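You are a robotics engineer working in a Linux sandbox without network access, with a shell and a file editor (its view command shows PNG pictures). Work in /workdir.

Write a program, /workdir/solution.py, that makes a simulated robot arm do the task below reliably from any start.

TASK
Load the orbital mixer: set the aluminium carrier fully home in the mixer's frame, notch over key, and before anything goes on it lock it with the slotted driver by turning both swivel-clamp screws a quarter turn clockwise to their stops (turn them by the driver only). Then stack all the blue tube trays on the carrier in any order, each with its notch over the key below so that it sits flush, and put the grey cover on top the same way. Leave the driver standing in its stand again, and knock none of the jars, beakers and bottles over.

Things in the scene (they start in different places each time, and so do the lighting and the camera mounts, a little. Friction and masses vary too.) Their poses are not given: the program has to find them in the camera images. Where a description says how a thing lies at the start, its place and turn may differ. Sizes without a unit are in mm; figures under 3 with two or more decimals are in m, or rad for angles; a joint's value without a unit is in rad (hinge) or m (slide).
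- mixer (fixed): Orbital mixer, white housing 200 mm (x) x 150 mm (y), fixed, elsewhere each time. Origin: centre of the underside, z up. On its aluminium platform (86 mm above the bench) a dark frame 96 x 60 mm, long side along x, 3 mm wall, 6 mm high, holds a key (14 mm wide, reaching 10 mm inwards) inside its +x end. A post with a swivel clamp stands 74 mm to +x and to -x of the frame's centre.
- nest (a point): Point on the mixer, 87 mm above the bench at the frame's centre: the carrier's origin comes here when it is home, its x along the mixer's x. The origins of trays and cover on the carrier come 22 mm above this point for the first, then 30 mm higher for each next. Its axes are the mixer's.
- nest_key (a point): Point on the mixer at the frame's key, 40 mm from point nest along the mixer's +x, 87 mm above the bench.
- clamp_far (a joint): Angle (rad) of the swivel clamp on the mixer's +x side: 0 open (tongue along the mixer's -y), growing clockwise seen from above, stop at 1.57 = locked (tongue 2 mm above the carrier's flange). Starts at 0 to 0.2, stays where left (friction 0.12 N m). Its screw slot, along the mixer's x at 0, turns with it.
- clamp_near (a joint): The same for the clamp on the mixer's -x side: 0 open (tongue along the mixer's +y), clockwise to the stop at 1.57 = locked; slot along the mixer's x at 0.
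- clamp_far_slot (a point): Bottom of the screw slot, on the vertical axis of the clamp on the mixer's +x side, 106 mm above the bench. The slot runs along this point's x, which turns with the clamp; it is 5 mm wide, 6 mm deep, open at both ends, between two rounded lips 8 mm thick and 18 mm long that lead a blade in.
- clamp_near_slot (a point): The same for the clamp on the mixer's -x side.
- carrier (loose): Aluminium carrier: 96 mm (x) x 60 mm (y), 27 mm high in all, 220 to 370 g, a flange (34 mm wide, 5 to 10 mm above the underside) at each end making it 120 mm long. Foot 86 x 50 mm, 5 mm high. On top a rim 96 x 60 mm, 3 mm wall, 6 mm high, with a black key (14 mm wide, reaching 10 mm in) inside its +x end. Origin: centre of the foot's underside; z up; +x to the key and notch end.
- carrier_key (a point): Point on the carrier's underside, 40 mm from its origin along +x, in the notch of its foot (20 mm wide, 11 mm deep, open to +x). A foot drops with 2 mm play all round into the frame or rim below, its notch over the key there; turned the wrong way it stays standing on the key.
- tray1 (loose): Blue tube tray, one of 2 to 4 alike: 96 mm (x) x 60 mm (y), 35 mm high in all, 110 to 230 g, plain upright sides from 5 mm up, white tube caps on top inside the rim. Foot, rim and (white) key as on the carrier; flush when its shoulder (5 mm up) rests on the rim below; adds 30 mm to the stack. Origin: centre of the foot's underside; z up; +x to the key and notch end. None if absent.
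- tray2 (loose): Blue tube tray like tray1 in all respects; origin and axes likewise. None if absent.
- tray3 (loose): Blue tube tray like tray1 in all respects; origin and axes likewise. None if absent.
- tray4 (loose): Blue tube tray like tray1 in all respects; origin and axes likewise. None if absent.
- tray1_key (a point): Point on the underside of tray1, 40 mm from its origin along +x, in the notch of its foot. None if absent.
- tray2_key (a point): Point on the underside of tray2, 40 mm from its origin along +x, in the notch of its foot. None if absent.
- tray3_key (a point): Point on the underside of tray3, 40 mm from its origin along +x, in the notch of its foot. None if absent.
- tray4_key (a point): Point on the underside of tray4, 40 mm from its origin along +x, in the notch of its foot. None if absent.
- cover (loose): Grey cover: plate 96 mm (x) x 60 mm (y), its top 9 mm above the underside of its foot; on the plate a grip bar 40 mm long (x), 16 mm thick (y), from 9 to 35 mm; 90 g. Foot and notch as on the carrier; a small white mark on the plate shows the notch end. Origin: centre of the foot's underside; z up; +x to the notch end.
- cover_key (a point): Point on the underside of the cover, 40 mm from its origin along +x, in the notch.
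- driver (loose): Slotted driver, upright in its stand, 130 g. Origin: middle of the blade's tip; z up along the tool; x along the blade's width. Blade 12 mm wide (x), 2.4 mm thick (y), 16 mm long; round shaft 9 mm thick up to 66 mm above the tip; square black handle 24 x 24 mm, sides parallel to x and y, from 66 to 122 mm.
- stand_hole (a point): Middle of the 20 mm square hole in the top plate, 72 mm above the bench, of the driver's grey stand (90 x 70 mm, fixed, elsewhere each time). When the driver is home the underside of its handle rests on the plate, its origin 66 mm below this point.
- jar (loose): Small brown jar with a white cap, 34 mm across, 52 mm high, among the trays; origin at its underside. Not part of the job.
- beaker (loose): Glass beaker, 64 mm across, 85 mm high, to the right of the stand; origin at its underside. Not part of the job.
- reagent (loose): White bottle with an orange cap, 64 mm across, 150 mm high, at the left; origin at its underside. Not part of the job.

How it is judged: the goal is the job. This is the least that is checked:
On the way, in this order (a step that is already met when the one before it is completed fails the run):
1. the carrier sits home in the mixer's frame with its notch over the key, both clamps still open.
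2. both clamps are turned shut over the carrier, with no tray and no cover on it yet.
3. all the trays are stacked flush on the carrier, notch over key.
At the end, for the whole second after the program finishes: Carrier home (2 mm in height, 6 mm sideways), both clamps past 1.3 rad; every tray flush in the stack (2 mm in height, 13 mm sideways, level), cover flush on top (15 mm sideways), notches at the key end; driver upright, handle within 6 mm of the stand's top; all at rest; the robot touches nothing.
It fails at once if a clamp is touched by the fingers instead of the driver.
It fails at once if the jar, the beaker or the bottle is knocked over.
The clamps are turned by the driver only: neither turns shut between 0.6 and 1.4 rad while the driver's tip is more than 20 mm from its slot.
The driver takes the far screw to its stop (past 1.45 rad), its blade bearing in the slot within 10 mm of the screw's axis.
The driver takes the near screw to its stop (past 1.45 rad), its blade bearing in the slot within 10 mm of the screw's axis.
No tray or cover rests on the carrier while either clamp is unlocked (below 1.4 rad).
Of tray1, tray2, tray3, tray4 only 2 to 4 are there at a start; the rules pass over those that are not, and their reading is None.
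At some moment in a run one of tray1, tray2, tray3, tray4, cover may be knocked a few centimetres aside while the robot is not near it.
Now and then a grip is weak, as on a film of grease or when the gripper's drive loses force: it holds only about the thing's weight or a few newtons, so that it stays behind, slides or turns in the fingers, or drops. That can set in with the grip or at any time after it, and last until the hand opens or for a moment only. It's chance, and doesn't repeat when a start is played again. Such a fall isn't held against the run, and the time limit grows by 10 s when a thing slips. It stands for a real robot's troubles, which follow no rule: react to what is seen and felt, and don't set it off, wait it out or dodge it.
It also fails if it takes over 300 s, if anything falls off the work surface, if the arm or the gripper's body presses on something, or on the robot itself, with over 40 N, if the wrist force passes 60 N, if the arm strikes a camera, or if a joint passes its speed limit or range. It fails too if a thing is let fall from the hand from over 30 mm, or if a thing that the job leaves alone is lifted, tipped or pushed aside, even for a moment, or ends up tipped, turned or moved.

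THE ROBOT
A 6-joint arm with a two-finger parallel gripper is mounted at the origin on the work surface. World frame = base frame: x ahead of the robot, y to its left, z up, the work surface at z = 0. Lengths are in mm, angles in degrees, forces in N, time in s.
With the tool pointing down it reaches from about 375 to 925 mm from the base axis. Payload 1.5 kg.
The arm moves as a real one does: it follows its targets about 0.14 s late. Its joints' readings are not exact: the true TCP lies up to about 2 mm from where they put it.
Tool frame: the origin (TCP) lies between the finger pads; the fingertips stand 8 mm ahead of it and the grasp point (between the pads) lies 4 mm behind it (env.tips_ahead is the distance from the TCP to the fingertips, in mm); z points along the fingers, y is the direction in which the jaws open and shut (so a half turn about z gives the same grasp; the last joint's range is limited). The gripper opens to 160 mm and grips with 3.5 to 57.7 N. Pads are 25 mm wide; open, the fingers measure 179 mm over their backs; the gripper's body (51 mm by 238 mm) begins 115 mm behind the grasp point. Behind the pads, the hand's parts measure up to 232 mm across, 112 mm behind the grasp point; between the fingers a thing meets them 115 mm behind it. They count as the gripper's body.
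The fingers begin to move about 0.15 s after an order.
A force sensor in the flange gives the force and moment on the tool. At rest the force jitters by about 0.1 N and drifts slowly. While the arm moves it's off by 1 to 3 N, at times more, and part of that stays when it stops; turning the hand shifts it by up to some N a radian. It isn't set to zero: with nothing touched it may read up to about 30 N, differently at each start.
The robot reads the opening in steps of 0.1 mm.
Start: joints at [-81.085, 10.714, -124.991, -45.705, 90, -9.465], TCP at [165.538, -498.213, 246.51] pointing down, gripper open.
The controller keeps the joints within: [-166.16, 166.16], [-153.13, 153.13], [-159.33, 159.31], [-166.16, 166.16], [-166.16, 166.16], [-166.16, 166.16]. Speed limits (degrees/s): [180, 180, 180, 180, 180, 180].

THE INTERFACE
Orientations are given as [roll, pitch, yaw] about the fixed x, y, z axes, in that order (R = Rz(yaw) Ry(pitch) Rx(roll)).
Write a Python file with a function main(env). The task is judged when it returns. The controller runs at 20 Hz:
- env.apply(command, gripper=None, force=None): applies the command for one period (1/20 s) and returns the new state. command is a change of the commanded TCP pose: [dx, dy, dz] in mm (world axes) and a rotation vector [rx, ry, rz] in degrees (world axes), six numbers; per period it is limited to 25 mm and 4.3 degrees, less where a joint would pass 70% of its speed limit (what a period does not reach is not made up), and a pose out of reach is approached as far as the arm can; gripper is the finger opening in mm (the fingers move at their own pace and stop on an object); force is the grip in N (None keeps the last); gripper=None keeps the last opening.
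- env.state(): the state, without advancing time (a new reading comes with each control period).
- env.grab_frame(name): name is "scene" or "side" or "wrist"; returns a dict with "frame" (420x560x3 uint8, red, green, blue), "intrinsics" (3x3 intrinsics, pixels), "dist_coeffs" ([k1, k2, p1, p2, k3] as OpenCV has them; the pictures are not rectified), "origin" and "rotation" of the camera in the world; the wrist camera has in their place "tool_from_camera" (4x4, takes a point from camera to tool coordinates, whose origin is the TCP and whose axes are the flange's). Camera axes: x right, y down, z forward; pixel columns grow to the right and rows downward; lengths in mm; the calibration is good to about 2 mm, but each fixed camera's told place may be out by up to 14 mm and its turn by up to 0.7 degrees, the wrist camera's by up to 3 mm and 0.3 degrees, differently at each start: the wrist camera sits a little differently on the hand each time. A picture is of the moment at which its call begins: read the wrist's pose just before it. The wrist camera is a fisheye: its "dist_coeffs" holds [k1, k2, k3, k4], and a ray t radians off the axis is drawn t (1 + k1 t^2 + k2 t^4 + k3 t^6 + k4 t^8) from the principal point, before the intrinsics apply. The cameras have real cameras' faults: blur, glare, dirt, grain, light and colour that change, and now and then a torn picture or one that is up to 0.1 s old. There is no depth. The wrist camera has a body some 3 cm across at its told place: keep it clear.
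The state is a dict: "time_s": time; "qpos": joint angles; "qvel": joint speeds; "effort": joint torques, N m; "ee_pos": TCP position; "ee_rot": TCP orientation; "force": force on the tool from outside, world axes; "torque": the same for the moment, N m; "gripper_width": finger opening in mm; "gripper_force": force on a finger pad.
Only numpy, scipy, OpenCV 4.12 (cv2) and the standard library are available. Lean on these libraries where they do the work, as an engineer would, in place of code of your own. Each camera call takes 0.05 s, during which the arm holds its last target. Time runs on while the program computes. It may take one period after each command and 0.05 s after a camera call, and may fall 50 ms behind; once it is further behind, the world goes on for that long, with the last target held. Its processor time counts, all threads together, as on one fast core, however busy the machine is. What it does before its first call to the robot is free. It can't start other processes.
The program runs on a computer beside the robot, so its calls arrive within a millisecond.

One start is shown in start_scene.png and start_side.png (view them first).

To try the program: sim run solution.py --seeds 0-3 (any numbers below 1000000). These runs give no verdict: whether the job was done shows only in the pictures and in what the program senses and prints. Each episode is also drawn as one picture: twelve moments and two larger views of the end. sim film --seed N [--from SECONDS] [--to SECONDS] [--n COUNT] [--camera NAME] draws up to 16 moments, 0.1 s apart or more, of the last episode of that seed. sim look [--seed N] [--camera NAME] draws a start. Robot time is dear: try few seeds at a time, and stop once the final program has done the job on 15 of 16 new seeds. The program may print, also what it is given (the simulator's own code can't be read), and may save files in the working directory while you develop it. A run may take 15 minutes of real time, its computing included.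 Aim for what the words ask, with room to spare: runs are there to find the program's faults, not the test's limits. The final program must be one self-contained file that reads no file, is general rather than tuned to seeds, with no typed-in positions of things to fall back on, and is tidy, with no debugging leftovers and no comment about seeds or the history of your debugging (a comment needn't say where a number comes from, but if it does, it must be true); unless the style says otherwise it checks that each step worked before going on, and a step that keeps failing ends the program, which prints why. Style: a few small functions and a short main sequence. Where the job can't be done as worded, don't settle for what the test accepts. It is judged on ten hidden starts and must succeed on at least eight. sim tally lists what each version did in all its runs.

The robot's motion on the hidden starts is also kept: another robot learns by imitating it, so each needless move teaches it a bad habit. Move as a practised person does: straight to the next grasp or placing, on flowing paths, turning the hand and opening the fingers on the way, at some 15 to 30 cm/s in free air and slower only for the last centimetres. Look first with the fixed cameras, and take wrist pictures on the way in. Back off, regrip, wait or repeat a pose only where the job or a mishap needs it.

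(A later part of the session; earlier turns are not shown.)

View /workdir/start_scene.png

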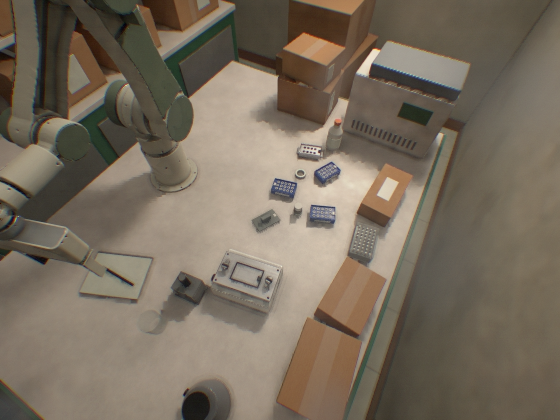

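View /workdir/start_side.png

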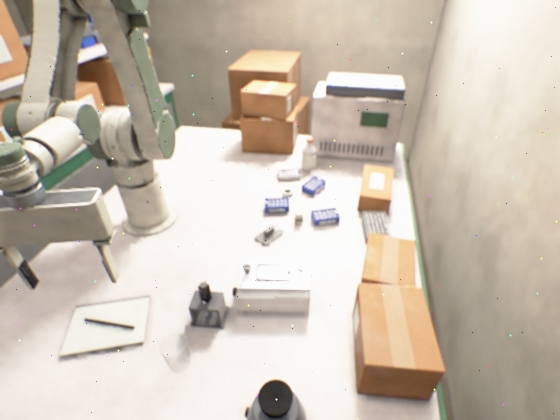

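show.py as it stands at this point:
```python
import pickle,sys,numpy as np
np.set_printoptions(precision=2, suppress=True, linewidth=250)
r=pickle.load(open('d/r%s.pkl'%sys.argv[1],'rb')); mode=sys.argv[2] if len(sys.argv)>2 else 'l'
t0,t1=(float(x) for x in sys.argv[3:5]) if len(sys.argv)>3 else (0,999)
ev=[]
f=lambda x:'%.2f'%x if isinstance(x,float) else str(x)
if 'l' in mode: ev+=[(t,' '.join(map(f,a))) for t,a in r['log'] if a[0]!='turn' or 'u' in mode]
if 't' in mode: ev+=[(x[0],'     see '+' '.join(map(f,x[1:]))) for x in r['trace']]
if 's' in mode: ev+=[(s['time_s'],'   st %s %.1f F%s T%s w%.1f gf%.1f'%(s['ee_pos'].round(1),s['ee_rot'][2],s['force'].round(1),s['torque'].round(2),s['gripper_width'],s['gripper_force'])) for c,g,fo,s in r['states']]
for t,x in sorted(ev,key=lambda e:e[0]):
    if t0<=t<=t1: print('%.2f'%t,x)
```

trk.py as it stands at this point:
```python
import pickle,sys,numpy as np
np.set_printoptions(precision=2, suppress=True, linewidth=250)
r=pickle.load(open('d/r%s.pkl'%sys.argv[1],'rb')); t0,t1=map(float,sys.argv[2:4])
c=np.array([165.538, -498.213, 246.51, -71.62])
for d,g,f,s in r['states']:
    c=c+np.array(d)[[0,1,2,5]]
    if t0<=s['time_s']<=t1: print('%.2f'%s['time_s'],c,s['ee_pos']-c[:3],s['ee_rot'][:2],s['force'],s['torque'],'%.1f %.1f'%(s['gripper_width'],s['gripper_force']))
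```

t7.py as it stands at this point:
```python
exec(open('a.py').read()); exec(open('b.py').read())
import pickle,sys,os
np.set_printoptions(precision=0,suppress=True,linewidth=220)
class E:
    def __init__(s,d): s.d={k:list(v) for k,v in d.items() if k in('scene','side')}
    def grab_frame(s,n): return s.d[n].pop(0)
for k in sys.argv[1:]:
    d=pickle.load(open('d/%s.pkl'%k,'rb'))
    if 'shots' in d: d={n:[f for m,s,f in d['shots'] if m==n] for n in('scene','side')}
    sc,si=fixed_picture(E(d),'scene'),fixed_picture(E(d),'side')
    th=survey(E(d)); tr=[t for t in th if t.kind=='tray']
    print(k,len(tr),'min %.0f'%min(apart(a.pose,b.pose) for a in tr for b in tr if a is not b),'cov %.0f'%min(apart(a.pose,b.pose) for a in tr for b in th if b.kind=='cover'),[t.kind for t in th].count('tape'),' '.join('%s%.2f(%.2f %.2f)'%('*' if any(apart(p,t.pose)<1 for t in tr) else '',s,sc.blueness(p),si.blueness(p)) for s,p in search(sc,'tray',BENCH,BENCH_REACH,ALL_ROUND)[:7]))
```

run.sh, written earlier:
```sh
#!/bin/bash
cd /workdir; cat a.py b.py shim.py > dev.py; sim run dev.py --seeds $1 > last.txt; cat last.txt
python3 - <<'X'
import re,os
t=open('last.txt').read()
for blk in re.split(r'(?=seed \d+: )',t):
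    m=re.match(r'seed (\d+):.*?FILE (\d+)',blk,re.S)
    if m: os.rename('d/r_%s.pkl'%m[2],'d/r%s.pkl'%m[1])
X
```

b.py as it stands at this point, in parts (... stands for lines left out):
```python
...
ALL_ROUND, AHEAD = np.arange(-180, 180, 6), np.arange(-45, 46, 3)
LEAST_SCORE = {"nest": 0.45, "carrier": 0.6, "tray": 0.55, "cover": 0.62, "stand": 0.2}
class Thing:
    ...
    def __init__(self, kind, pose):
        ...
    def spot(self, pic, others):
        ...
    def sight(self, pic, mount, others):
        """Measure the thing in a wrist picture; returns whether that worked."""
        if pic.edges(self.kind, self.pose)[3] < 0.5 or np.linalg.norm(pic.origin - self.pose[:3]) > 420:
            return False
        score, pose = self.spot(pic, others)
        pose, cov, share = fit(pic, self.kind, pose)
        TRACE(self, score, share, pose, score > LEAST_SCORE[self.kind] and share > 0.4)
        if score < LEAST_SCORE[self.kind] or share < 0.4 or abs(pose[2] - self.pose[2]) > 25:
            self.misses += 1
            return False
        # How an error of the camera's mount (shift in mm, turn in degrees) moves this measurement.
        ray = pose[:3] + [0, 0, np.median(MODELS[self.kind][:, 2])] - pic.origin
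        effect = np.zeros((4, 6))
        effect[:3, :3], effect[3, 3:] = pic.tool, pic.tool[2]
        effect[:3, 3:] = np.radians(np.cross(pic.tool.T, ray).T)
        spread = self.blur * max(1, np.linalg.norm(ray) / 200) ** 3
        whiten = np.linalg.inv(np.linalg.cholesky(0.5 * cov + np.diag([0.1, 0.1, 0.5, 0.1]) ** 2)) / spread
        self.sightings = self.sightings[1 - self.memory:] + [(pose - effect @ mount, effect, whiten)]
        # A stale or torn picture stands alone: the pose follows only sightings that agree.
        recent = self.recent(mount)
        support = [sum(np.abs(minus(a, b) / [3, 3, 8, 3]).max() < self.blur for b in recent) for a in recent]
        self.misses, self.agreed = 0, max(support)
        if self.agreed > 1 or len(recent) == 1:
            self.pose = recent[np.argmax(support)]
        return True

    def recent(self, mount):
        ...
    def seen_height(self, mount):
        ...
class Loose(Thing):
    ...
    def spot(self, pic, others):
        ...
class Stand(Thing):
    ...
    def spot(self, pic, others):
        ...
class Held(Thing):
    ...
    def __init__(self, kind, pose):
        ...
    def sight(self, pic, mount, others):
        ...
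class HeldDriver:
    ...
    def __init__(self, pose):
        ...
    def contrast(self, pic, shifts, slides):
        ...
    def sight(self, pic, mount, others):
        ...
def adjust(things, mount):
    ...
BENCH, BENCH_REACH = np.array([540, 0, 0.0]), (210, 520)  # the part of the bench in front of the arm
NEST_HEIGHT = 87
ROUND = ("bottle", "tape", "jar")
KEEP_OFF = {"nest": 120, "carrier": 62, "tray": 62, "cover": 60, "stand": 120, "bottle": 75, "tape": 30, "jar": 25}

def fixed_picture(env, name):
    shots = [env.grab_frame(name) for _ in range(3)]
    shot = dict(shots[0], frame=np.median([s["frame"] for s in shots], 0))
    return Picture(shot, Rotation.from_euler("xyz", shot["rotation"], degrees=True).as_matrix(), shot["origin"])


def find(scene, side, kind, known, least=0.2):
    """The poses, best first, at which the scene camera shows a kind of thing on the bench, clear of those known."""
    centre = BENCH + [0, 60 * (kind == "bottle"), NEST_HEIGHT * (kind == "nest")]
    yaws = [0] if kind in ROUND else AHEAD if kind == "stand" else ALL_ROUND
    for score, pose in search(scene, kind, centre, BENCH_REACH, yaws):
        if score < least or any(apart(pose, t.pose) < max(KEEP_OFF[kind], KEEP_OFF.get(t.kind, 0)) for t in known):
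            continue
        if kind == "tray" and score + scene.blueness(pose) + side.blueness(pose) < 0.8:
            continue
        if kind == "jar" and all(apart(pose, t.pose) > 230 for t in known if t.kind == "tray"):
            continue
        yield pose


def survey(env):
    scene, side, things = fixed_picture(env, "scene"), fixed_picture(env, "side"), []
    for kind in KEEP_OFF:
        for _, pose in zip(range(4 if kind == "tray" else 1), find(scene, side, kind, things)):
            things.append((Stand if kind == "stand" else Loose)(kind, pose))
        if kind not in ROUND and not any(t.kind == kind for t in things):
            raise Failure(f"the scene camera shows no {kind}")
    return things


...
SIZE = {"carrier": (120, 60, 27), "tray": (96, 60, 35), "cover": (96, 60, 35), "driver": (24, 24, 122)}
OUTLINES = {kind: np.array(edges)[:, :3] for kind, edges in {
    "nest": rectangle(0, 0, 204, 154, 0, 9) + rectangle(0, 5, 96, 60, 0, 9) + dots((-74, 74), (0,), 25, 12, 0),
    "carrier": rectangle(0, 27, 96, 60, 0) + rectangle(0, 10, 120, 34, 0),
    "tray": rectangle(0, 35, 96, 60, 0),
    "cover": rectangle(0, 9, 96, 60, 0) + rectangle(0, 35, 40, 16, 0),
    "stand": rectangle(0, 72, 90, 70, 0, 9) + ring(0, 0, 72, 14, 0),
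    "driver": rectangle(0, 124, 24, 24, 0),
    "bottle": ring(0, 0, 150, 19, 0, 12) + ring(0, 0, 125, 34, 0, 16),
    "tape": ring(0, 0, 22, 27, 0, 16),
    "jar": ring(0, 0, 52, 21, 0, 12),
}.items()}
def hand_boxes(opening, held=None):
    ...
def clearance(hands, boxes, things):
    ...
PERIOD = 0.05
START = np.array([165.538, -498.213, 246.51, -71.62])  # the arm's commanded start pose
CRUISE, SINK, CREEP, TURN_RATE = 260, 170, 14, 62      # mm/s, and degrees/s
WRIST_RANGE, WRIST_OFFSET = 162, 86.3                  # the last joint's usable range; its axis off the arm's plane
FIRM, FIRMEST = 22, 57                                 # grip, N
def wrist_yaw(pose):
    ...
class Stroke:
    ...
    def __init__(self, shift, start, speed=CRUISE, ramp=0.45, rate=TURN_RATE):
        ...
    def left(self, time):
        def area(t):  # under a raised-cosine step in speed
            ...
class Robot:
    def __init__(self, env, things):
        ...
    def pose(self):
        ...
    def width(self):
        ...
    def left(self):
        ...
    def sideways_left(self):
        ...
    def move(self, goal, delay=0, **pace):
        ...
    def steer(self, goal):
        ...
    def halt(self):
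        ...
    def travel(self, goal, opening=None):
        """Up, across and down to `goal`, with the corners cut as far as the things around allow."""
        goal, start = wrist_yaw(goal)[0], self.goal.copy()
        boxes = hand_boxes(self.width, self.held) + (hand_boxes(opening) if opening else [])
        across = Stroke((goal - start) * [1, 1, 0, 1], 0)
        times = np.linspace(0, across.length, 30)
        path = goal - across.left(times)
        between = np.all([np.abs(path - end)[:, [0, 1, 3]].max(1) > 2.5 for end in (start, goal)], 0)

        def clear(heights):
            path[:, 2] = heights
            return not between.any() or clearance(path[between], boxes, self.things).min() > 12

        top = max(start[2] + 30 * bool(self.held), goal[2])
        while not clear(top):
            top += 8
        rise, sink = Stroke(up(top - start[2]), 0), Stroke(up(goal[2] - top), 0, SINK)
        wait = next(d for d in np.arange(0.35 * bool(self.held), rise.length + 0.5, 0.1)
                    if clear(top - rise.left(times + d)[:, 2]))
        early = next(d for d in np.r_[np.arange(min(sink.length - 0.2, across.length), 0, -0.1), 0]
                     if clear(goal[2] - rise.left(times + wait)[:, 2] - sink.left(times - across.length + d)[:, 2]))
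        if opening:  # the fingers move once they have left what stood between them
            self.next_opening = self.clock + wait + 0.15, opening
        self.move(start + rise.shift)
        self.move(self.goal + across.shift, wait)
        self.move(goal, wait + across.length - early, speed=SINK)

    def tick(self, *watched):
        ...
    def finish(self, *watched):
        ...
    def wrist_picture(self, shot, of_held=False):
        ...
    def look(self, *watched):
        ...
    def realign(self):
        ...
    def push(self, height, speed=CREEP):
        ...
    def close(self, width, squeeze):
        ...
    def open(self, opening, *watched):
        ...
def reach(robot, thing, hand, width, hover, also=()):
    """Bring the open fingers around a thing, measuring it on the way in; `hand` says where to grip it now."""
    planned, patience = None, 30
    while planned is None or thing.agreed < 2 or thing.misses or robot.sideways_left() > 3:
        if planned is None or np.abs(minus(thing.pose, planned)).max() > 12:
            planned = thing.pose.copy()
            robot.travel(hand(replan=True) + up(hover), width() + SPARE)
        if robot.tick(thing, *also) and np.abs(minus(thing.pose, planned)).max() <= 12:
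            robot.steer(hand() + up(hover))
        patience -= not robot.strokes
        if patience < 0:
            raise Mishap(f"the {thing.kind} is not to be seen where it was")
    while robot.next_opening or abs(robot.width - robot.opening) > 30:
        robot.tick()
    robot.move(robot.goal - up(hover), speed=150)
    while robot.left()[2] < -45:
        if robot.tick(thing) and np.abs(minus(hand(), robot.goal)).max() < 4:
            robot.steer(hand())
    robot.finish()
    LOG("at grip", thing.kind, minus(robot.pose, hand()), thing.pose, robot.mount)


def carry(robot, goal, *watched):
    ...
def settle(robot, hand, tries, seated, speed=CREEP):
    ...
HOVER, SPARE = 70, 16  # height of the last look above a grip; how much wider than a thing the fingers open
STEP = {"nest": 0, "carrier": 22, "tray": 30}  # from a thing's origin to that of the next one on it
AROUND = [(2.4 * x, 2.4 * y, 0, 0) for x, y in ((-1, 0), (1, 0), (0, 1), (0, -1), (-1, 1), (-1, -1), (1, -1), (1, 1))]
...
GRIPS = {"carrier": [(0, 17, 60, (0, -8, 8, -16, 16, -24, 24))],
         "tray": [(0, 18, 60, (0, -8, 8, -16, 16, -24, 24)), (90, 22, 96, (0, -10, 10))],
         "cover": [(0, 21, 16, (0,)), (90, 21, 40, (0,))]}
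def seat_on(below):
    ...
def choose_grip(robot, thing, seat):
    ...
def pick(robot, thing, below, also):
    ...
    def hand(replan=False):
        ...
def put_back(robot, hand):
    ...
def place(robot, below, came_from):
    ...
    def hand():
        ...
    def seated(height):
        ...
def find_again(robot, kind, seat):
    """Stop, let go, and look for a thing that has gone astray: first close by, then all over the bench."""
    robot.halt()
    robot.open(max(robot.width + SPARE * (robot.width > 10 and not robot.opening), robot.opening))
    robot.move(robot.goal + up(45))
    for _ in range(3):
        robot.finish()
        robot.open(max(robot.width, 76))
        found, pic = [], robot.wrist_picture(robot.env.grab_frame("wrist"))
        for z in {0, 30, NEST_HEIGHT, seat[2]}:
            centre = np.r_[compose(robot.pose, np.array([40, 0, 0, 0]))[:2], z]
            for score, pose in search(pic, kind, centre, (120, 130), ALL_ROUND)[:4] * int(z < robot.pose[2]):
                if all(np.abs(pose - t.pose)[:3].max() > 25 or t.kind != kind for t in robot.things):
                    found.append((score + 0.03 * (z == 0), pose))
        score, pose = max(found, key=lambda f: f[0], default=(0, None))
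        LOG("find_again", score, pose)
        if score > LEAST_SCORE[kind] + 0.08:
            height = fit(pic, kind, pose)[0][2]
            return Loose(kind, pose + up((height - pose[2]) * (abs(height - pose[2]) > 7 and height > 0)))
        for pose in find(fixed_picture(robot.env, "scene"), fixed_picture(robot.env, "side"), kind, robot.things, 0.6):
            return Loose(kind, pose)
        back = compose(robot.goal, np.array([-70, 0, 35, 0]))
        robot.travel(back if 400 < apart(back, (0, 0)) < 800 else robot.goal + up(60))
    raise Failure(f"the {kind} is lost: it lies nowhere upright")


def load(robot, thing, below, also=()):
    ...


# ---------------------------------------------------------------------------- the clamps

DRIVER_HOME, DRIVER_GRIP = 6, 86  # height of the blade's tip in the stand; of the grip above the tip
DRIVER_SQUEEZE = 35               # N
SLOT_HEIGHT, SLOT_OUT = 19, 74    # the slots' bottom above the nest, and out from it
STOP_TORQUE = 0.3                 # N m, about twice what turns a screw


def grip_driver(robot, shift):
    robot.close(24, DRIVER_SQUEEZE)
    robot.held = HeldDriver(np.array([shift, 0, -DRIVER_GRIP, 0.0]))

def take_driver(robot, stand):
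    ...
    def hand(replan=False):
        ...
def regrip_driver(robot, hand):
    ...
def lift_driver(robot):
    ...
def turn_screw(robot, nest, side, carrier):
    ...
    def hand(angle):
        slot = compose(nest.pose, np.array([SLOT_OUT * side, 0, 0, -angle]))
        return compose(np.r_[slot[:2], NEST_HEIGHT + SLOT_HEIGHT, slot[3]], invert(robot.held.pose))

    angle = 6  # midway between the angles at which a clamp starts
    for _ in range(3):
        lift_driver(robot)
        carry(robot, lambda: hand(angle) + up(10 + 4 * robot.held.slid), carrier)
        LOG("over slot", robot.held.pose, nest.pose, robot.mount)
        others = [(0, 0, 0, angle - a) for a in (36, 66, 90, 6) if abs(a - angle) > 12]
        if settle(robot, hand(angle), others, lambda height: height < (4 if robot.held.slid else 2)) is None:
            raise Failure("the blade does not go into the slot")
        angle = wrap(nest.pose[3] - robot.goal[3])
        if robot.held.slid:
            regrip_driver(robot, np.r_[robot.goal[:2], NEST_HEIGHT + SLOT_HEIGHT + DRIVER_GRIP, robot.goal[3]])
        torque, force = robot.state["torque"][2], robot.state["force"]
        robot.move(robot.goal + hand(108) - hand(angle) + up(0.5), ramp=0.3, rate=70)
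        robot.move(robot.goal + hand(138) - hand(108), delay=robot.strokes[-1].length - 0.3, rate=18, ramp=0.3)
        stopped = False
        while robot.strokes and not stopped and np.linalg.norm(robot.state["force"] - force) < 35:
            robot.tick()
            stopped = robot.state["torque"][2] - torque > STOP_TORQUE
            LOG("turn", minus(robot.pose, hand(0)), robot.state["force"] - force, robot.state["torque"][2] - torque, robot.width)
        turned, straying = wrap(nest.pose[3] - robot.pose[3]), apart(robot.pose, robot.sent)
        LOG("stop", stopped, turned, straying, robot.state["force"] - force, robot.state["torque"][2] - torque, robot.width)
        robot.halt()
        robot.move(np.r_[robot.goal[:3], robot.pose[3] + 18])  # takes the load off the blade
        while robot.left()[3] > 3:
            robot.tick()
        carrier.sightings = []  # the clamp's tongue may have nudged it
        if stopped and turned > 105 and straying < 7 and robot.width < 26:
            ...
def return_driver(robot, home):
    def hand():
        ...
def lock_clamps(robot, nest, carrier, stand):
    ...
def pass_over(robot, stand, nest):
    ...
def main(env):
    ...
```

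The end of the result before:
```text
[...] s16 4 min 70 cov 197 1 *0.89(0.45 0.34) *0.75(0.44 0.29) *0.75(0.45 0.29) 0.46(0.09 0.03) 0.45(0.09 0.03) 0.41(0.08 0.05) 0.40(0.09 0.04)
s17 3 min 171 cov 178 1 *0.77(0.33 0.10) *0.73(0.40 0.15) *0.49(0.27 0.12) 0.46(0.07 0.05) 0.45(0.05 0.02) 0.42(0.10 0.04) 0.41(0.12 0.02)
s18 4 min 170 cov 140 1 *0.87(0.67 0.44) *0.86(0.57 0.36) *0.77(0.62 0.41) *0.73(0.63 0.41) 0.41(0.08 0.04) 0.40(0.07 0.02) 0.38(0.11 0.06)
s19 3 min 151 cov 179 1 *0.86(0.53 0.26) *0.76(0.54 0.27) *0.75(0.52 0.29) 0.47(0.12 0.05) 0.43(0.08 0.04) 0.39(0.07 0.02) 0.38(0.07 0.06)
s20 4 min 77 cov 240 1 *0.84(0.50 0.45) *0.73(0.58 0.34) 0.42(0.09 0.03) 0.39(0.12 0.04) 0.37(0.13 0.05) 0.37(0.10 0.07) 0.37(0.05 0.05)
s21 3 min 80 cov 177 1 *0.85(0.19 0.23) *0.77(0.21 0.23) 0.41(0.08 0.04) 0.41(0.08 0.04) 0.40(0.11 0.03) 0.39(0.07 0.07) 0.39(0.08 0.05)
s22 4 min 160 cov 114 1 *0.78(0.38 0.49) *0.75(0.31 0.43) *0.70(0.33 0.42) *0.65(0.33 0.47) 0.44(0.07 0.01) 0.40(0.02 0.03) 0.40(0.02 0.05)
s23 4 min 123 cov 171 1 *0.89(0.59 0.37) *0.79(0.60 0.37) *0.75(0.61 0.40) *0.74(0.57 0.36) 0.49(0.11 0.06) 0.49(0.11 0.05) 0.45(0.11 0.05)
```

```bash
cd /workdir && python3 show.py 11 lt 3 7.5 | cut -c1-200; python3 trk.py 11 4.8 6.8 | cut -c1-70
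```

```text
3.53      see stand False 0.64510536 0.72 [ 429.56 -391.17    9.27   -7.  ] True
3.73      see stand False 0.6227398 0.74 [ 431.79 -390.72    7.71   -7.11] True
3.73      see nest False 0.76450014 0.74 [ 553.54 -204.84   84.82  -12.75] True
3.93      see stand False 0.6242519 0.77 [ 433.69 -391.28   -0.74   -6.85] True
3.93      see nest False 0.79711366 0.79 [ 554.58 -205.07   84.07  -12.94] True
4.13 grip carrier [406.16 286.54   0.    -6.  ] (np.float64(30.274954490053055), array([ 0.,  0., 17.,  0.]), 60, np.float64(59.16751089491862))
4.13      see stand False 0.60303277 0.72 [ 434.67 -391.13    2.91   -6.6 ] True
4.13      see nest False 0.8088339 0.83 [ 555.89 -205.71   84.64  -13.03] True
4.33      see nest False 0.84874344 0.82 [ 556.59 -206.07   86.42  -13.18] True
4.33      see stand False 0.5873012 0.70 [ 435.07 -389.45    3.84   -7.11] True
4.53      see nest False 0.83666664 0.81 [ 557.07 -206.1    83.81  -13.45] True
4.73      see nest False 0.80564845 0.78 [ 556.64 -206.6    86.2   -13.5 ] True
4.93      see nest False 0.83499765 0.77 [ 557.25 -206.62   87.18  -13.46] True
5.13      see nest False 0.8141519 0.75 [ 557.35 -206.96   86.84  -13.42] True
5.33      see nest False 0.8038871 0.68 [ 556.72 -206.62   86.87  -13.1 ] True
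5.53      see nest False 0.8119334 0.71 [ 556.92 -207.34   85.87  -13.38] True
5.73      see nest False 0.7413769 0.70 [ 556.77 -207.46   85.88  -12.77] True
5.93      see carrier False 0.88183904 0.79 [409.7  297.3    2.53  -8.36] True
6.13      see carrier False 0.9063662 0.83 [409.22 299.08  -3.86  -7.18] True
6.33      see carrier False 0.8983995 0.86 [410.93 288.04   1.06  -6.72] True
6.53      see carrier False 0.89507246 0.85 [410.52 288.42  -0.26  -6.8 ] True
6.73      see carrier False 0.91394687 0.84 [411.16 288.59   1.53  -6.73] True
7.38 at grip carrier [-1.56 10.24  0.48 -1.  ] [410.75 288.48   0.01  -6.75] [ 0.65 -1.22 -1.52  0.12  0.08  0.61]
4.83 [471.91 -87.39 172.   -10.59] [  6.03 -31.25  -0.46] [-179.89    
4.88 [469.76 -74.63 172.   -10.43] [  5.86 -33.77  -0.57] [-179.99    
4.93 [466.56 -55.5  172.   -10.19] [  7.58 -40.99  -0.15] [179.97   0.
5.03 [463.35 -36.38 172.    -9.96] [  6.2  -31.29  -0.05] [-179.89    
5.08 [461.19 -23.6  172.    -9.8 ] [  6.   -34.03  -0.21] [179.98   0.
5.13 [457.9   -4.4  172.    -9.56] [  7.81 -40.97   0.08] [179.97   0.
5.23 [454.6   14.82 172.    -9.33] [  6.39 -31.41   0.14] [-179.88    
5.28 [452.4   27.63 172.    -9.17] [  6.25 -34.38   0.  ] [179.96   0.
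5.33 [449.1   46.87 172.    -8.94] [  7.95 -40.96   0.19] [179.99   0.
5.43 [445.8   66.11 172.    -8.7 ] [  6.4  -31.44   0.25] [-179.86    
5.48 [443.61  78.96 172.    -8.54] [  6.37 -34.59   0.16] [179.94   0.
5.53 [440.33  98.26 172.    -8.31] [  7.88 -40.96   0.23] [179.99   0.
5.63 [437.04 117.56 172.    -8.07] [  6.3 -31.5   0.3] [-179.85    0.0
5.68 [434.85 130.43 172.    -7.91] [  6.3  -34.79   0.3 ] [179.94  -0.
5.73 [431.57 149.72 172.    -7.68] [  7.34 -40.96   0.37] [-179.99   -
5.83 [428.28 169.01 171.81  -7.44] [  5.95 -31.52   1.  ] [-179.83   -
5.88 [426.08 181.87 170.96  -7.29] [  6.33 -34.77   1.85] [179.97  -0.
5.93 [422.79 201.15 167.62  -7.05] [  7.54 -40.89   4.98] [-179.96   -
6.03 [419.53 220.84 161.1   -6.9 ] [  5.95 -31.83   9.37] [-179.81   -
6.08 [417.45 234.97 154.98  -7.01] [  6.18 -36.4   13.55] [179.97  -0.
6.13 [414.71 256.19 144.11  -7.5 ] [  7.63 -43.77  21.42] [-179.89   -
6.23 [412.32 276.25 131.15  -8.09] [  5.33 -33.22  21.55] [-179.77   -
6.28 [411.15 285.86 122.58  -8.26] [  4.13 -32.96  23.21] [179.93  -0.
6.33 [410.02 294.28 110.34  -8.14] [  4.67 -27.06  28.46] [-179.84   -
6.43 [409.59 297.62 100.02  -7.94] [ 1.67 -9.49 19.49] [-179.89    0.0
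6.48 [409.55 298.19  94.69  -7.87] [-0.58 -5.93 16.65] [179.89   0.24]
6.53 [409.56 298.21  88.48  -7.84] [-0.24 -1.53 16.68] [-179.96    0.1
6.63 [409.57 298.19  82.99  -7.84] [-1.08  0.56  9.27] [179.92   0.23]
6.68 [409.57 298.19  78.86  -7.83] [-1.2   0.53  9.42] [179.87   0.23]
6.73 [409.57 298.18  70.85  -7.83] [ 0.52  1.52 15.04] [-179.94   -0.0
```

```bash
cd /workdir && python3 - <<'X'
s=open('b.py').read()
def rep(a,b,n=1):
    global s
    assert s.count(a)==n,(a,s.count(a))
    s=s.replace(a,b)
rep('''        self.misses, self.agreed = 0, max(support)
        if self.agreed > 1 or len(recent) == 1:''','''        self.misses, self.agreed = 0, support[0]
        if max(support) > 1 or len(recent) == 1:''')
rep('''def find(scene, side, kind, known, least=0.2):''','''def find(scene, kind, known, least=0.2, side=None):''')
rep('''        if kind == "tray" and score + scene.blueness(pose) + side.blueness(pose) < 0.8:
            continue
        if kind == "jar" and all(apart(pose, t.pose) > 230 for t in known if t.kind == "tray"):
            continue
''','''        next_tray = min((apart(pose, t.pose) for t in known if t.kind == "tray"), default=1000)
        if kind == "tray" and score < 0.6:  # glare can wash out a tray's top, but it stays blue
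            if next_tray < 105 or score + scene.blueness(pose) + side.blueness(pose) < 0.75:
                continue
        if kind == "jar" and next_tray > 230:
            continue
''')
rep("find(scene, side, kind, things))","find(scene, kind, things, side=side))")
rep('''        top = max(start[2] + 30 * bool(self.held), goal[2])''','''        laden = bool(self.held) and self.held.kind != "driver"  # then it goes straight up first
        top = max(start[2] + 30 * laden, goal[2])''')
rep("0.35 * bool(self.held)","0.35 * laden")
rep('''        if robot.tick(thing) and np.abs(minus(hand(), robot.goal)).max() < 4:
            robot.steer(hand())
''','''        if robot.tick(thing):
            if apart(hand(), robot.goal) > 5:
                robot.halt()
                return reach(robot, thing, hand, width, hover)
            robot.steer(hand())
''')
a=s.index("        found, pic = [], robot.wrist_picture"); b=s.index("        back = compose(robot.goal")
s=s[:a]+'''        pic, centre = robot.wrist_picture(robot.env.grab_frame("wrist")), compose(robot.pose, np.array([40, 0, 0, 0]))
        found = sorted((f for z in {0, 30, NEST_HEIGHT, seat[2]} if z < robot.pose[2]
                        for f in search(pic, kind, np.r_[centre[:2], z], (120, 130), ALL_ROUND)[:4]),
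                       key=lambda f: -f[0] - 0.03 * (f[1][2] == 0))
        LOG("find_again", found[:4])
        for i, (score, pose) in enumerate(found):
            known = any(t.kind == kind and np.abs(pose - t.pose)[:3].max() < 25 for t in robot.things)
            if score > LEAST_SCORE[kind] + 0.08 and not known and all(apart(pose, p) > 45 for _, p in found[:i]):
                height = fit(pic, kind, pose)[0][2]
                return Loose(kind, pose + up((height - pose[2]) * (abs(height - pose[2]) > 7 and height > 0)))
        for pose in find(fixed_picture(robot.env, "scene"), kind, robot.things, 0.6):
            return Loose(kind, pose)
'''+s[b:]
rep('''STOP_TORQUE = 0.3                 # N m, about twice what turns a screw''','''STOP_TORQUE = 0.045               # N m more than it takes to turn a screw''')
a=s.index('        torque, force = robot.state["torque"][2], robot.state["force"]'); b=s.index('        turned, straying')
s=s[:a]+'''        # The blade's play and the give of the grip add some 25 degrees to the screw's quarter turn.
        robot.move(robot.goal + hand(108) - hand(angle) + up(0.5), ramp=0.3, rate=70)
        robot.move(robot.goal + hand(130) - hand(108), delay=robot.strokes[-1].length - 0.3, rate=20, ramp=0.3)
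        force, torques, stopped = robot.state["force"], [], False
        while robot.strokes and not stopped and np.linalg.norm(robot.state["force"] - force) < 35:
            robot.tick()
            if wrap(nest.pose[3] - robot.pose[3]) > 103:
                torques.append(robot.state["torque"][2])
                stopped = len(torques) > 9 and np.median(torques[-3:]) > np.median(torques[:7]) + STOP_TORQUE
            LOG("turn", minus(robot.pose, hand(0)), robot.state["force"] - force, robot.state["torque"][2], robot.width)
'''+s[b:]
rep('robot.state["force"] - force, robot.state["torque"][2] - torque, robot.width)','robot.state["force"] - force, np.array(torques), robot.width)')
rep("if stopped and turned > 105 and straying","if stopped and straying")
open('b.py','w').write(s)
X
python3 t7.py r11 s{0..23} | cut -c1-24 | tr '\n' ';'; ./run.sh 11,24,25 2>&1 | tail -30
```

```text
r11 2 min 189 cov 204 1 ;s0 4 min 150 cov 134 1 *;s1 3 min 217 cov 128 1 *;s2 3 min 159 cov 203 1 *;s3 3 min 130 cov 160 1 *;s4 4 min 126 cov 155 1 *;s5 4 min 154 cov 149 1 *;s6 4 min 145 cov 194 1 *;s7 4 min 135 cov 147 1 *;s8 4 min 133 cov 149 1 *;s9 2 min 189 cov 147 1 *;s10 4 min 143 cov 119 1 ;s11 2 min 189 cov 204 1 ;s12 3 min 146 cov 228 1 ;s13 2 min 230 cov 141 1 ;s14 4 min 158 cov 108 1 ;s15 3 min 145 cov 120 1 ;s16 3 min 202 cov 197 1 ;s17 3 min 171 cov 178 1 ;s18 4 min 170 cov 140 1 ;s19 3 min 151 cov 179 1 ;s20 2 min 289 cov 248 1 ;s21 2 min 165 cov 177 1 ;s22 4 min 160 cov 114 1 ;s23 4 min 123 cov 171 1 ;seed 11: ran (27.52 s, 2.32 s of it while the program computed)
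  peaks (forces smoothed over 0.04 s; joint_speed as a share of its limit): {'wrist_N': 8.59, 'joint_speed': 0.33}
  printed:
    carrier: the carrier slipped from the fingers
    stopped: the blade does not go into the slot
    END 26.2167 FILE 1799223462784947454
seed 24: ran (78.65 s, 2.3 s of it while the program computed)
  peaks (forces smoothed over 0.04 s; joint_speed as a share of its limit): {'wrist_N': 53.33, 'joint_speed': 0.48}
  printed:
    cover: the cover slipped from the fingers
    done: carrier locked, 4 trays and the cover stacked
    END 77.35 FILE 1799223533183975017
seed 25: ran (25.83 s, 2.28 s of it while the program computed)
  peaks (forces smoothed over 0.04 s; joint_speed as a share of its limit): {'wrist_N': 11.17, 'joint_speed': 0.28}
  printed:
    carrier: the carrier slipped from the fingers
    driver: the fingers closed to 30 mm, not 24 mm
    driver: the fingers closed to 30 mm, not 24 mm
    driver: the fingers closed to 30 mm, not 24 mm
    driver: the fingers closed to 30 mm, not 24 mm
    stopped: the driver could not be taken from its stand in four tries
    END 24.5333 FILE 1799223464373914699
seed 11 drawn, picture: /workdir/pics/film_51_11.png
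seed 24 drawn, picture: /workdir/pics/film_51_24.png
seed 25 drawn, picture: /workdir/pics/film_51_25.png
3 run
```

```bash
cd /workdir && for s in 11 24 25; do echo == $s; python3 show.py $s l | cut -c1-330; done
```

View /workdir/pics/film_51_11.png

```text
== 11
0.00 [('nest', array([ 550., -215.,   87.,  -12.])), ('carrier', array([400. , 277.5,   0. ,  -6. ])), ('tray', array([ 532.5,  335. ,    0. , -180. ])), ('tray', array([ 615.,  165.,    0., -150.])), ('cover', array([417.5, 112.5,   0. , -42. ])), ('stand', array([ 432.5, -397.5,    0. ,   -6. ])), ('bottle', array([507.5, 525.
4.02 grip carrier [406.01 286.6    0.    -6.  ] (np.float64(29.93573934183464), array([ 0.,  0., 17.,  0.]), 60, np.float64(62.33270931521811))
7.27 at grip carrier [-0.5   0.85  0.38  0.1 ] [410.92 288.68   0.02  -6.82] [ 0.71 -1.24 -1.45  0.14  0.08  0.58]
8.07 MISHAP the carrier slipped from the fingers
9.47 find_again [(np.float32(0.9020283), array([409.8 , 285.34,   0.  ,  -6.  ])), (np.float32(0.7585144), array([417.3 , 285.34,  30.  ,  -6.  ])), (np.float32(0.673019), array([404.8 , 310.34,   0.  , 174.  ])), (np.float32(0.5937574), array([547.3 , 365.34,   0.  , 174.  ]))]
9.47 grip carrier [409.8  285.34   0.    -6.  ] (np.float64(16.964241267253403), array([ 0.,  0., 17.,  0.]), 60, np.float64(60.561441093401626))
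11.17 at grip carrier [-0.21 -0.61  0.45 -0.05] [409.64 286.41   0.01  -7.14] [ 0.59 -0.92 -1.24  0.15  0.11  0.6 ]
14.52 above [-1.07  1.72 12.65  0.07] held [ -0.19   0.02 -17.73  -0.59] False below [ 558.22 -206.06   86.93  -13.37] [ 0.73 -0.81 -1.06  0.15  0.14  0.64]
15.37 landed None True [ 1.14 -0.43 -0.22  0.01]
15.67 placed 2 True [ 1.7  -0.23 -0.05  0.37] -0.59
17.97 at grip stand [0.09 0.88 0.12 0.07] [ 435.31 -391.16   -0.01   -7.81] [ 0.86 -0.78 -1.2   0.16  0.14  0.63]
18.37 driver 23.91 [  0.03   0.   -86.     0.  ]
20.77 over slot [  1.23   0.   -86.     0.  ] [ 558.52 -206.04   86.97  -13.37] [ 0.87 -0.57 -1.35  0.22  0.17  0.64]
21.42 landed None True [ 0.93 -0.57  4.8  -0.  ]
22.97 landed (0, 0, 0, -30) True [  1.28  -1.16   8.11 -30.  ]
24.57 landed (0, 0, 0, -60) True [  1.54  -0.05  10.4  -59.95]
26.22 landed (0, 0, 0, -84) True [  1.28  -0.76  10.36 -84.  ]
== 24
0.00 [('nest', array([ 577.5, -265. ,   87. ,    0. ])), ('carrier', array([405. , 287.5,   0. ,  -6. ])), ('tray', array([472.5, -42.5,   0. , 138. ])), ('tray', array([560. , 282.5,   0. , -12. ])), ('tray', array([665.,  20.,   0.,   0.])), ('tray', array([ 430.,  185.,    0., -162.])), ('cover', array([602.5, 145. ,   0. ,  
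3.92 grip carrier [407.6  286.96   0.    -6.  ] (np.float64(11.943980476956943), array([ 0.,  0., 17.,  0.]), 60, np.float64(18.473620340577767))
5.77 grip carrier [406.42 301.38   0.    -9.13] (np.float64(14.85290670488599), array([ 0.,  0., 17.,  0.]), 60, np.float64(30.30584726811071))
7.62 at grip carrier [-1.   -0.38 -0.07  0.01] [409.65 290.85   0.06  -8.82] [-0.68  0.31 -1.71 -0.13  0.01  0.49]
11.27 above [-1.41  1.81 11.53  0.09] held [ -0.31   0.01 -17.36  -0.59] False below [ 579.33 -267.32   86.84    0.24] [-1.08  1.03 -1.37 -0.14  0.02  0.53]
12.12 landed None True [ 1.13 -0.49 -0.12  0.01]
12.42 placed 2 True [ 1.51 -0.58  0.01  0.15] 0.11
14.72 at grip stand [0.03 0.61 0.22 0.02] [ 397.5  -385.51   -0.01   -9.36] [-1.25  1.04 -1.33 -0.14  0.01  0.53]
15.12 driver 24.40 [  0.07   0.   -86.     0.  ]
17.62 over slot [  0.67   0.   -86.     0.  ] [ 578.86 -267.56   86.83    0.12] [-0.98  1.05 -1.3  -0.18 -0.06  0.64]
18.57 landed None True [ 0.7  -0.33  0.23  0.  ]
20.72 stop True 116.17 3.86 [-8.23  2.62  7.77] [0.14 0.13 0.13 0.13 0.14 0.13 0.15 0.18 0.21 0.19] 24.16
23.87 over slot [  0.27   0.   -86.     0.  ] [ 576.53 -267.59   86.88    0.11] [-2.9   0.79 -1.1  -0.29 -0.13  0.66]
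24.77 landed None True [ 0.23 -0.09  0.14 -0.  ]
27.02 stop True 118.11 1.07 [-2.82  4.21  2.41] [0.15 0.13 0.14 0.14 0.13 0.12 0.13 0.13 0.17 0.17 0.18 0.2 ] 23.91
30.82 landed None False [ 0.01 -0.03 -3.95  0.  ]
32.17 driver home [ 0.31 -0.46  0.5  -0.  ]
32.47 grip tray [472.69 -42.8    0.   138.  ] (np.float64(285.3392784412745), array([ 0.,  0., 18.,  0.]), 60, np.float64(39.908698247836966))
36.42 at grip tray [ 0.71 -0.13  1.52  0.02] [470.54 -43.92   0.08 138.61] [-2.57  1.12 -0.97 -0.13 -0.08  0.58]
39.97 above [-2.02  1.64 13.57  0.21] held [  0.27   0.24 -19.18   0.19] False below [ 578.64 -267.54   87.      2.49] [-2.83  1.53 -0.91 -0.11 -0.07  0.59]
40.82 landed None True [ 0.71 -0.63 -0.3  -0.01]
41.12 placed 2 True [ 1.42 -1.07  0.05  0.03] 0.36
41.12 grip tray [665.71  19.88   0.     0.  ] (np.float64(6.578782368498999), array([ 0.,  0., 18.,  0.]), 60, np.float64(41.183111937620126))
43.92 at grip tray [-0.52  0.05  0.47 -0.01] [667.13  17.55   0.09  -2.07] [-3.11  1.45 -0.73 -0.14 -0.03  0.61]
46.32 above [ 0.81  0.59 17.35  0.01] held [ -0.7    0.15 -18.88  -0.39] False below [ 580.01 -268.64  109.06    2.51] [-3.09  1.66 -0.74 -0.11 -0.03  0.62]
47.17 landed None True [ 0.96 -0.42 -0.15  0.02]
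47.47 placed 2 True [ 1.57 -0.81  0.08 -0.04] 0.57
47.47 grip tray [ 431.63  186.69    0.   -162.  ] (np.float64(334.9133539655499), array([  0.,   0.,  18., 180.]), 60, np.float64(18.613667230909968))
49.47 grip tray [ 456.95  139.98    0.   -158.47] (np.float64(455.05141288361995), array([  8.,  -0.,  18., 180.]), 60, np.float64(7.501758833330257))
49.92 grip tray [ 441.91  134.02    0.   -158.31] (np.float64(404.4503059890655), array([  0.,   0.,  18., 180.]), 60, np.float64(8.003739261173415))
51.17 at grip tray [ 3.76 -0.04  5.21 -0.23] [ 442.05  134.03   -0.   -158.39] [-3.16  1.64 -0.68 -0.12 -0.01  0.62]
55.73 above [-0.53  0.68 13.09  0.27] held [  -5.75   -0.13  -24.55 -181.15] False below [ 580.81 -269.39  139.02    2.83] [-4.15  1.42 -0.67 -0.07  0.08  0.38]
56.58 landed None True [ 0.56 -0.07 -0.69  0.01]
56.88 placed 2 True [ 0.77 -0.85 -0.05  0.14] -1.33
56.88 grip tray [561.15 284.31   0.   -12.  ] (np.float64(181.0665021281546), array([ 0.,  0., 18.,  0.]), 60, np.float64(43.683797551688016))
61.08 at grip tray [-0.38 -0.33  0.64 -0.02] [563.16 284.05   0.03 -13.17] [-4.15  1.46 -0.69 -0.06  0.08  0.38]
64.47 above [ 0.1   1.51 15.46  0.12] held [ -0.52   0.14 -18.81  -0.01] False below [ 581.89 -269.85  168.94    3.16] [-4.33  1.57 -0.66 -0.06  0.11  0.43]
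65.33 landed None True [ 0.81 -0.42 -0.2   0.02]
65.62 placed 2 True [ 1.09 -0.72  0.03 -0.32] 0.25
65.62 grip cover [603.2  146.05   0.    48.  ] (np.float64(91.97449593890873), array([ 0.,  0., 21.,  0.]), 16, np.float64(83.49870718676647))
69.03 at grip cover [-0.54 -0.18  0.36 -0.01] [604.04 148.02   0.04  49.42] [-4.38  1.55 -0.64 -0.06  0.12  0.43]
69.83 MISHAP the cover slipped from the fingers
71.03 find_again [(np.float32(0.95636356), array([601.91, 151.25,   0.  ,  48.  ])), (np.float32(0.9350537), array([604.41, 153.75,  30.  ,  48.  ])), (np.float32(0.67891914), array([619.41, 148.75,  87.  ,  72.  ])), (np.float32(0.5577539), array([511.91,  66.25,   0.  , 144.  ]))]
71.03 grip cover [601.91 151.25   7.06  48.  ] (np.float64(48.38233822138814), array([ 0.,  0., 21.,  0.]), 16, np.float64(86.50130616076048))
72.85 at grip cover [-0.83 -0.12  0.16 -0.02] [603.6  149.74   7.06  49.26] [-4.38  1.56 -0.63 -0.06  0.12  0.43]
75.75 above [ 0.24  1.36 14.33  0.16] held [ -1.04   0.02 -21.66   0.04] False below [ 583.17 -270.46  199.03    2.89] [-4.23  1.53 -0.59 -0.07  0.08  0.45]
76.15 landed None True [ 1.02 -0.09  6.61  0.03]
76.60 placed 2 False [ 1.55 -0.97  0.01  0.37] -2.00
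== 25
0.00 [('nest', array([ 482.5, -245. ,   87. ,   -6. ])), ('carrier', array([397.5, 407.5,   0. ,  -6. ])), ('tray', array([420. , 167.5,   0. , 144. ])), ('tray', array([640., -35.,   0.,   0.])), ('tray', array([ 660. ,  117.5,    0. , -162. ])), ('tray', array([627.5, 267.5,   0. ,  12. ])), ('cover', array([465., -45.,   0., 
3.74 grip carrier [397.57 418.64   0.    -6.  ] (np.float64(14.68816936607225), array([ 0.,  0., 17.,  0.]), 60, np.float64(36.86054950829534))
7.79 at grip carrier [-0.51 -0.35  0.38  0.02] [393.42 417.09  -0.    -3.3 ] [ 0.56  0.36 -0.39 -0.07  0.04  0.53]
8.59 MISHAP the carrier slipped from the fingers
9.99 find_again [(np.float32(0.94143057), array([393.02, 413.97,   0.  ,  -6.  ])), (np.float32(0.75859106), array([400.52, 413.97,  30.  ,  -6.  ])), (np.float32(0.5891604), array([410.52, 436.47,   0.  ,  -6.  ])), (np.float32(0.5557828), array([390.52, 388.97,   0.  ,  -6.  ]))]
9.99 grip carrier [393.02 413.97   0.    -6.  ] (np.float64(7.5093586519445985), array([ 0.,  0., 17.,  0.]), 60, np.float64(37.834084761301995))
11.58 at grip carrier [-0.45 -0.81 -0.13 -0.03] [392.89 414.1    0.04  -3.43] [ 0.36  1.14 -0.02 -0.08  0.06  0.58]
15.48 above [-0.81  1.7  12.76  0.08] held [  0.14   0.01 -17.39  -0.11] False below [ 483.96 -237.38   86.91   -3.72] [ 0.78  1.31  0.16 -0.14  0.12  0.65]
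16.33 landed None True [ 1.34 -0.72  0.03  0.02]
16.63 placed 2 True [ 1.5  -0.92 -0.01  0.04] -0.20
18.93 at grip stand [0.12 0.81 0.17 0.05] [ 365.14 -417.02   -0.01    6.18] [ 0.59  1.31  0.17 -0.15  0.11  0.65]
19.28 MISHAP the fingers closed to 30 mm, not 24 mm
20.58 at grip stand [-0.71  1.04 -0.24 -0.01] [ 365.14 -417.02   -0.01    6.18] [ 0.59  1.31  0.17 -0.15  0.11  0.65]
20.93 MISHAP the fingers closed to 30 mm, not 24 mm
22.23 at grip stand [-0.74  0.99 -0.17 -0.01] [ 365.14 -417.02   -0.01    6.18] [ 0.59  1.31  0.17 -0.15  0.11  0.65]
22.58 MISHAP the fingers closed to 30 mm, not 24 mm
23.88 at grip stand [-0.74  0.99 -0.18 -0.01] [ 365.14 -417.02   -0.01    6.18] [ 0.59  1.31  0.17 -0.15  0.11  0.65]
24.23 MISHAP the fingers closed to 30 mm, not 24 mm
```

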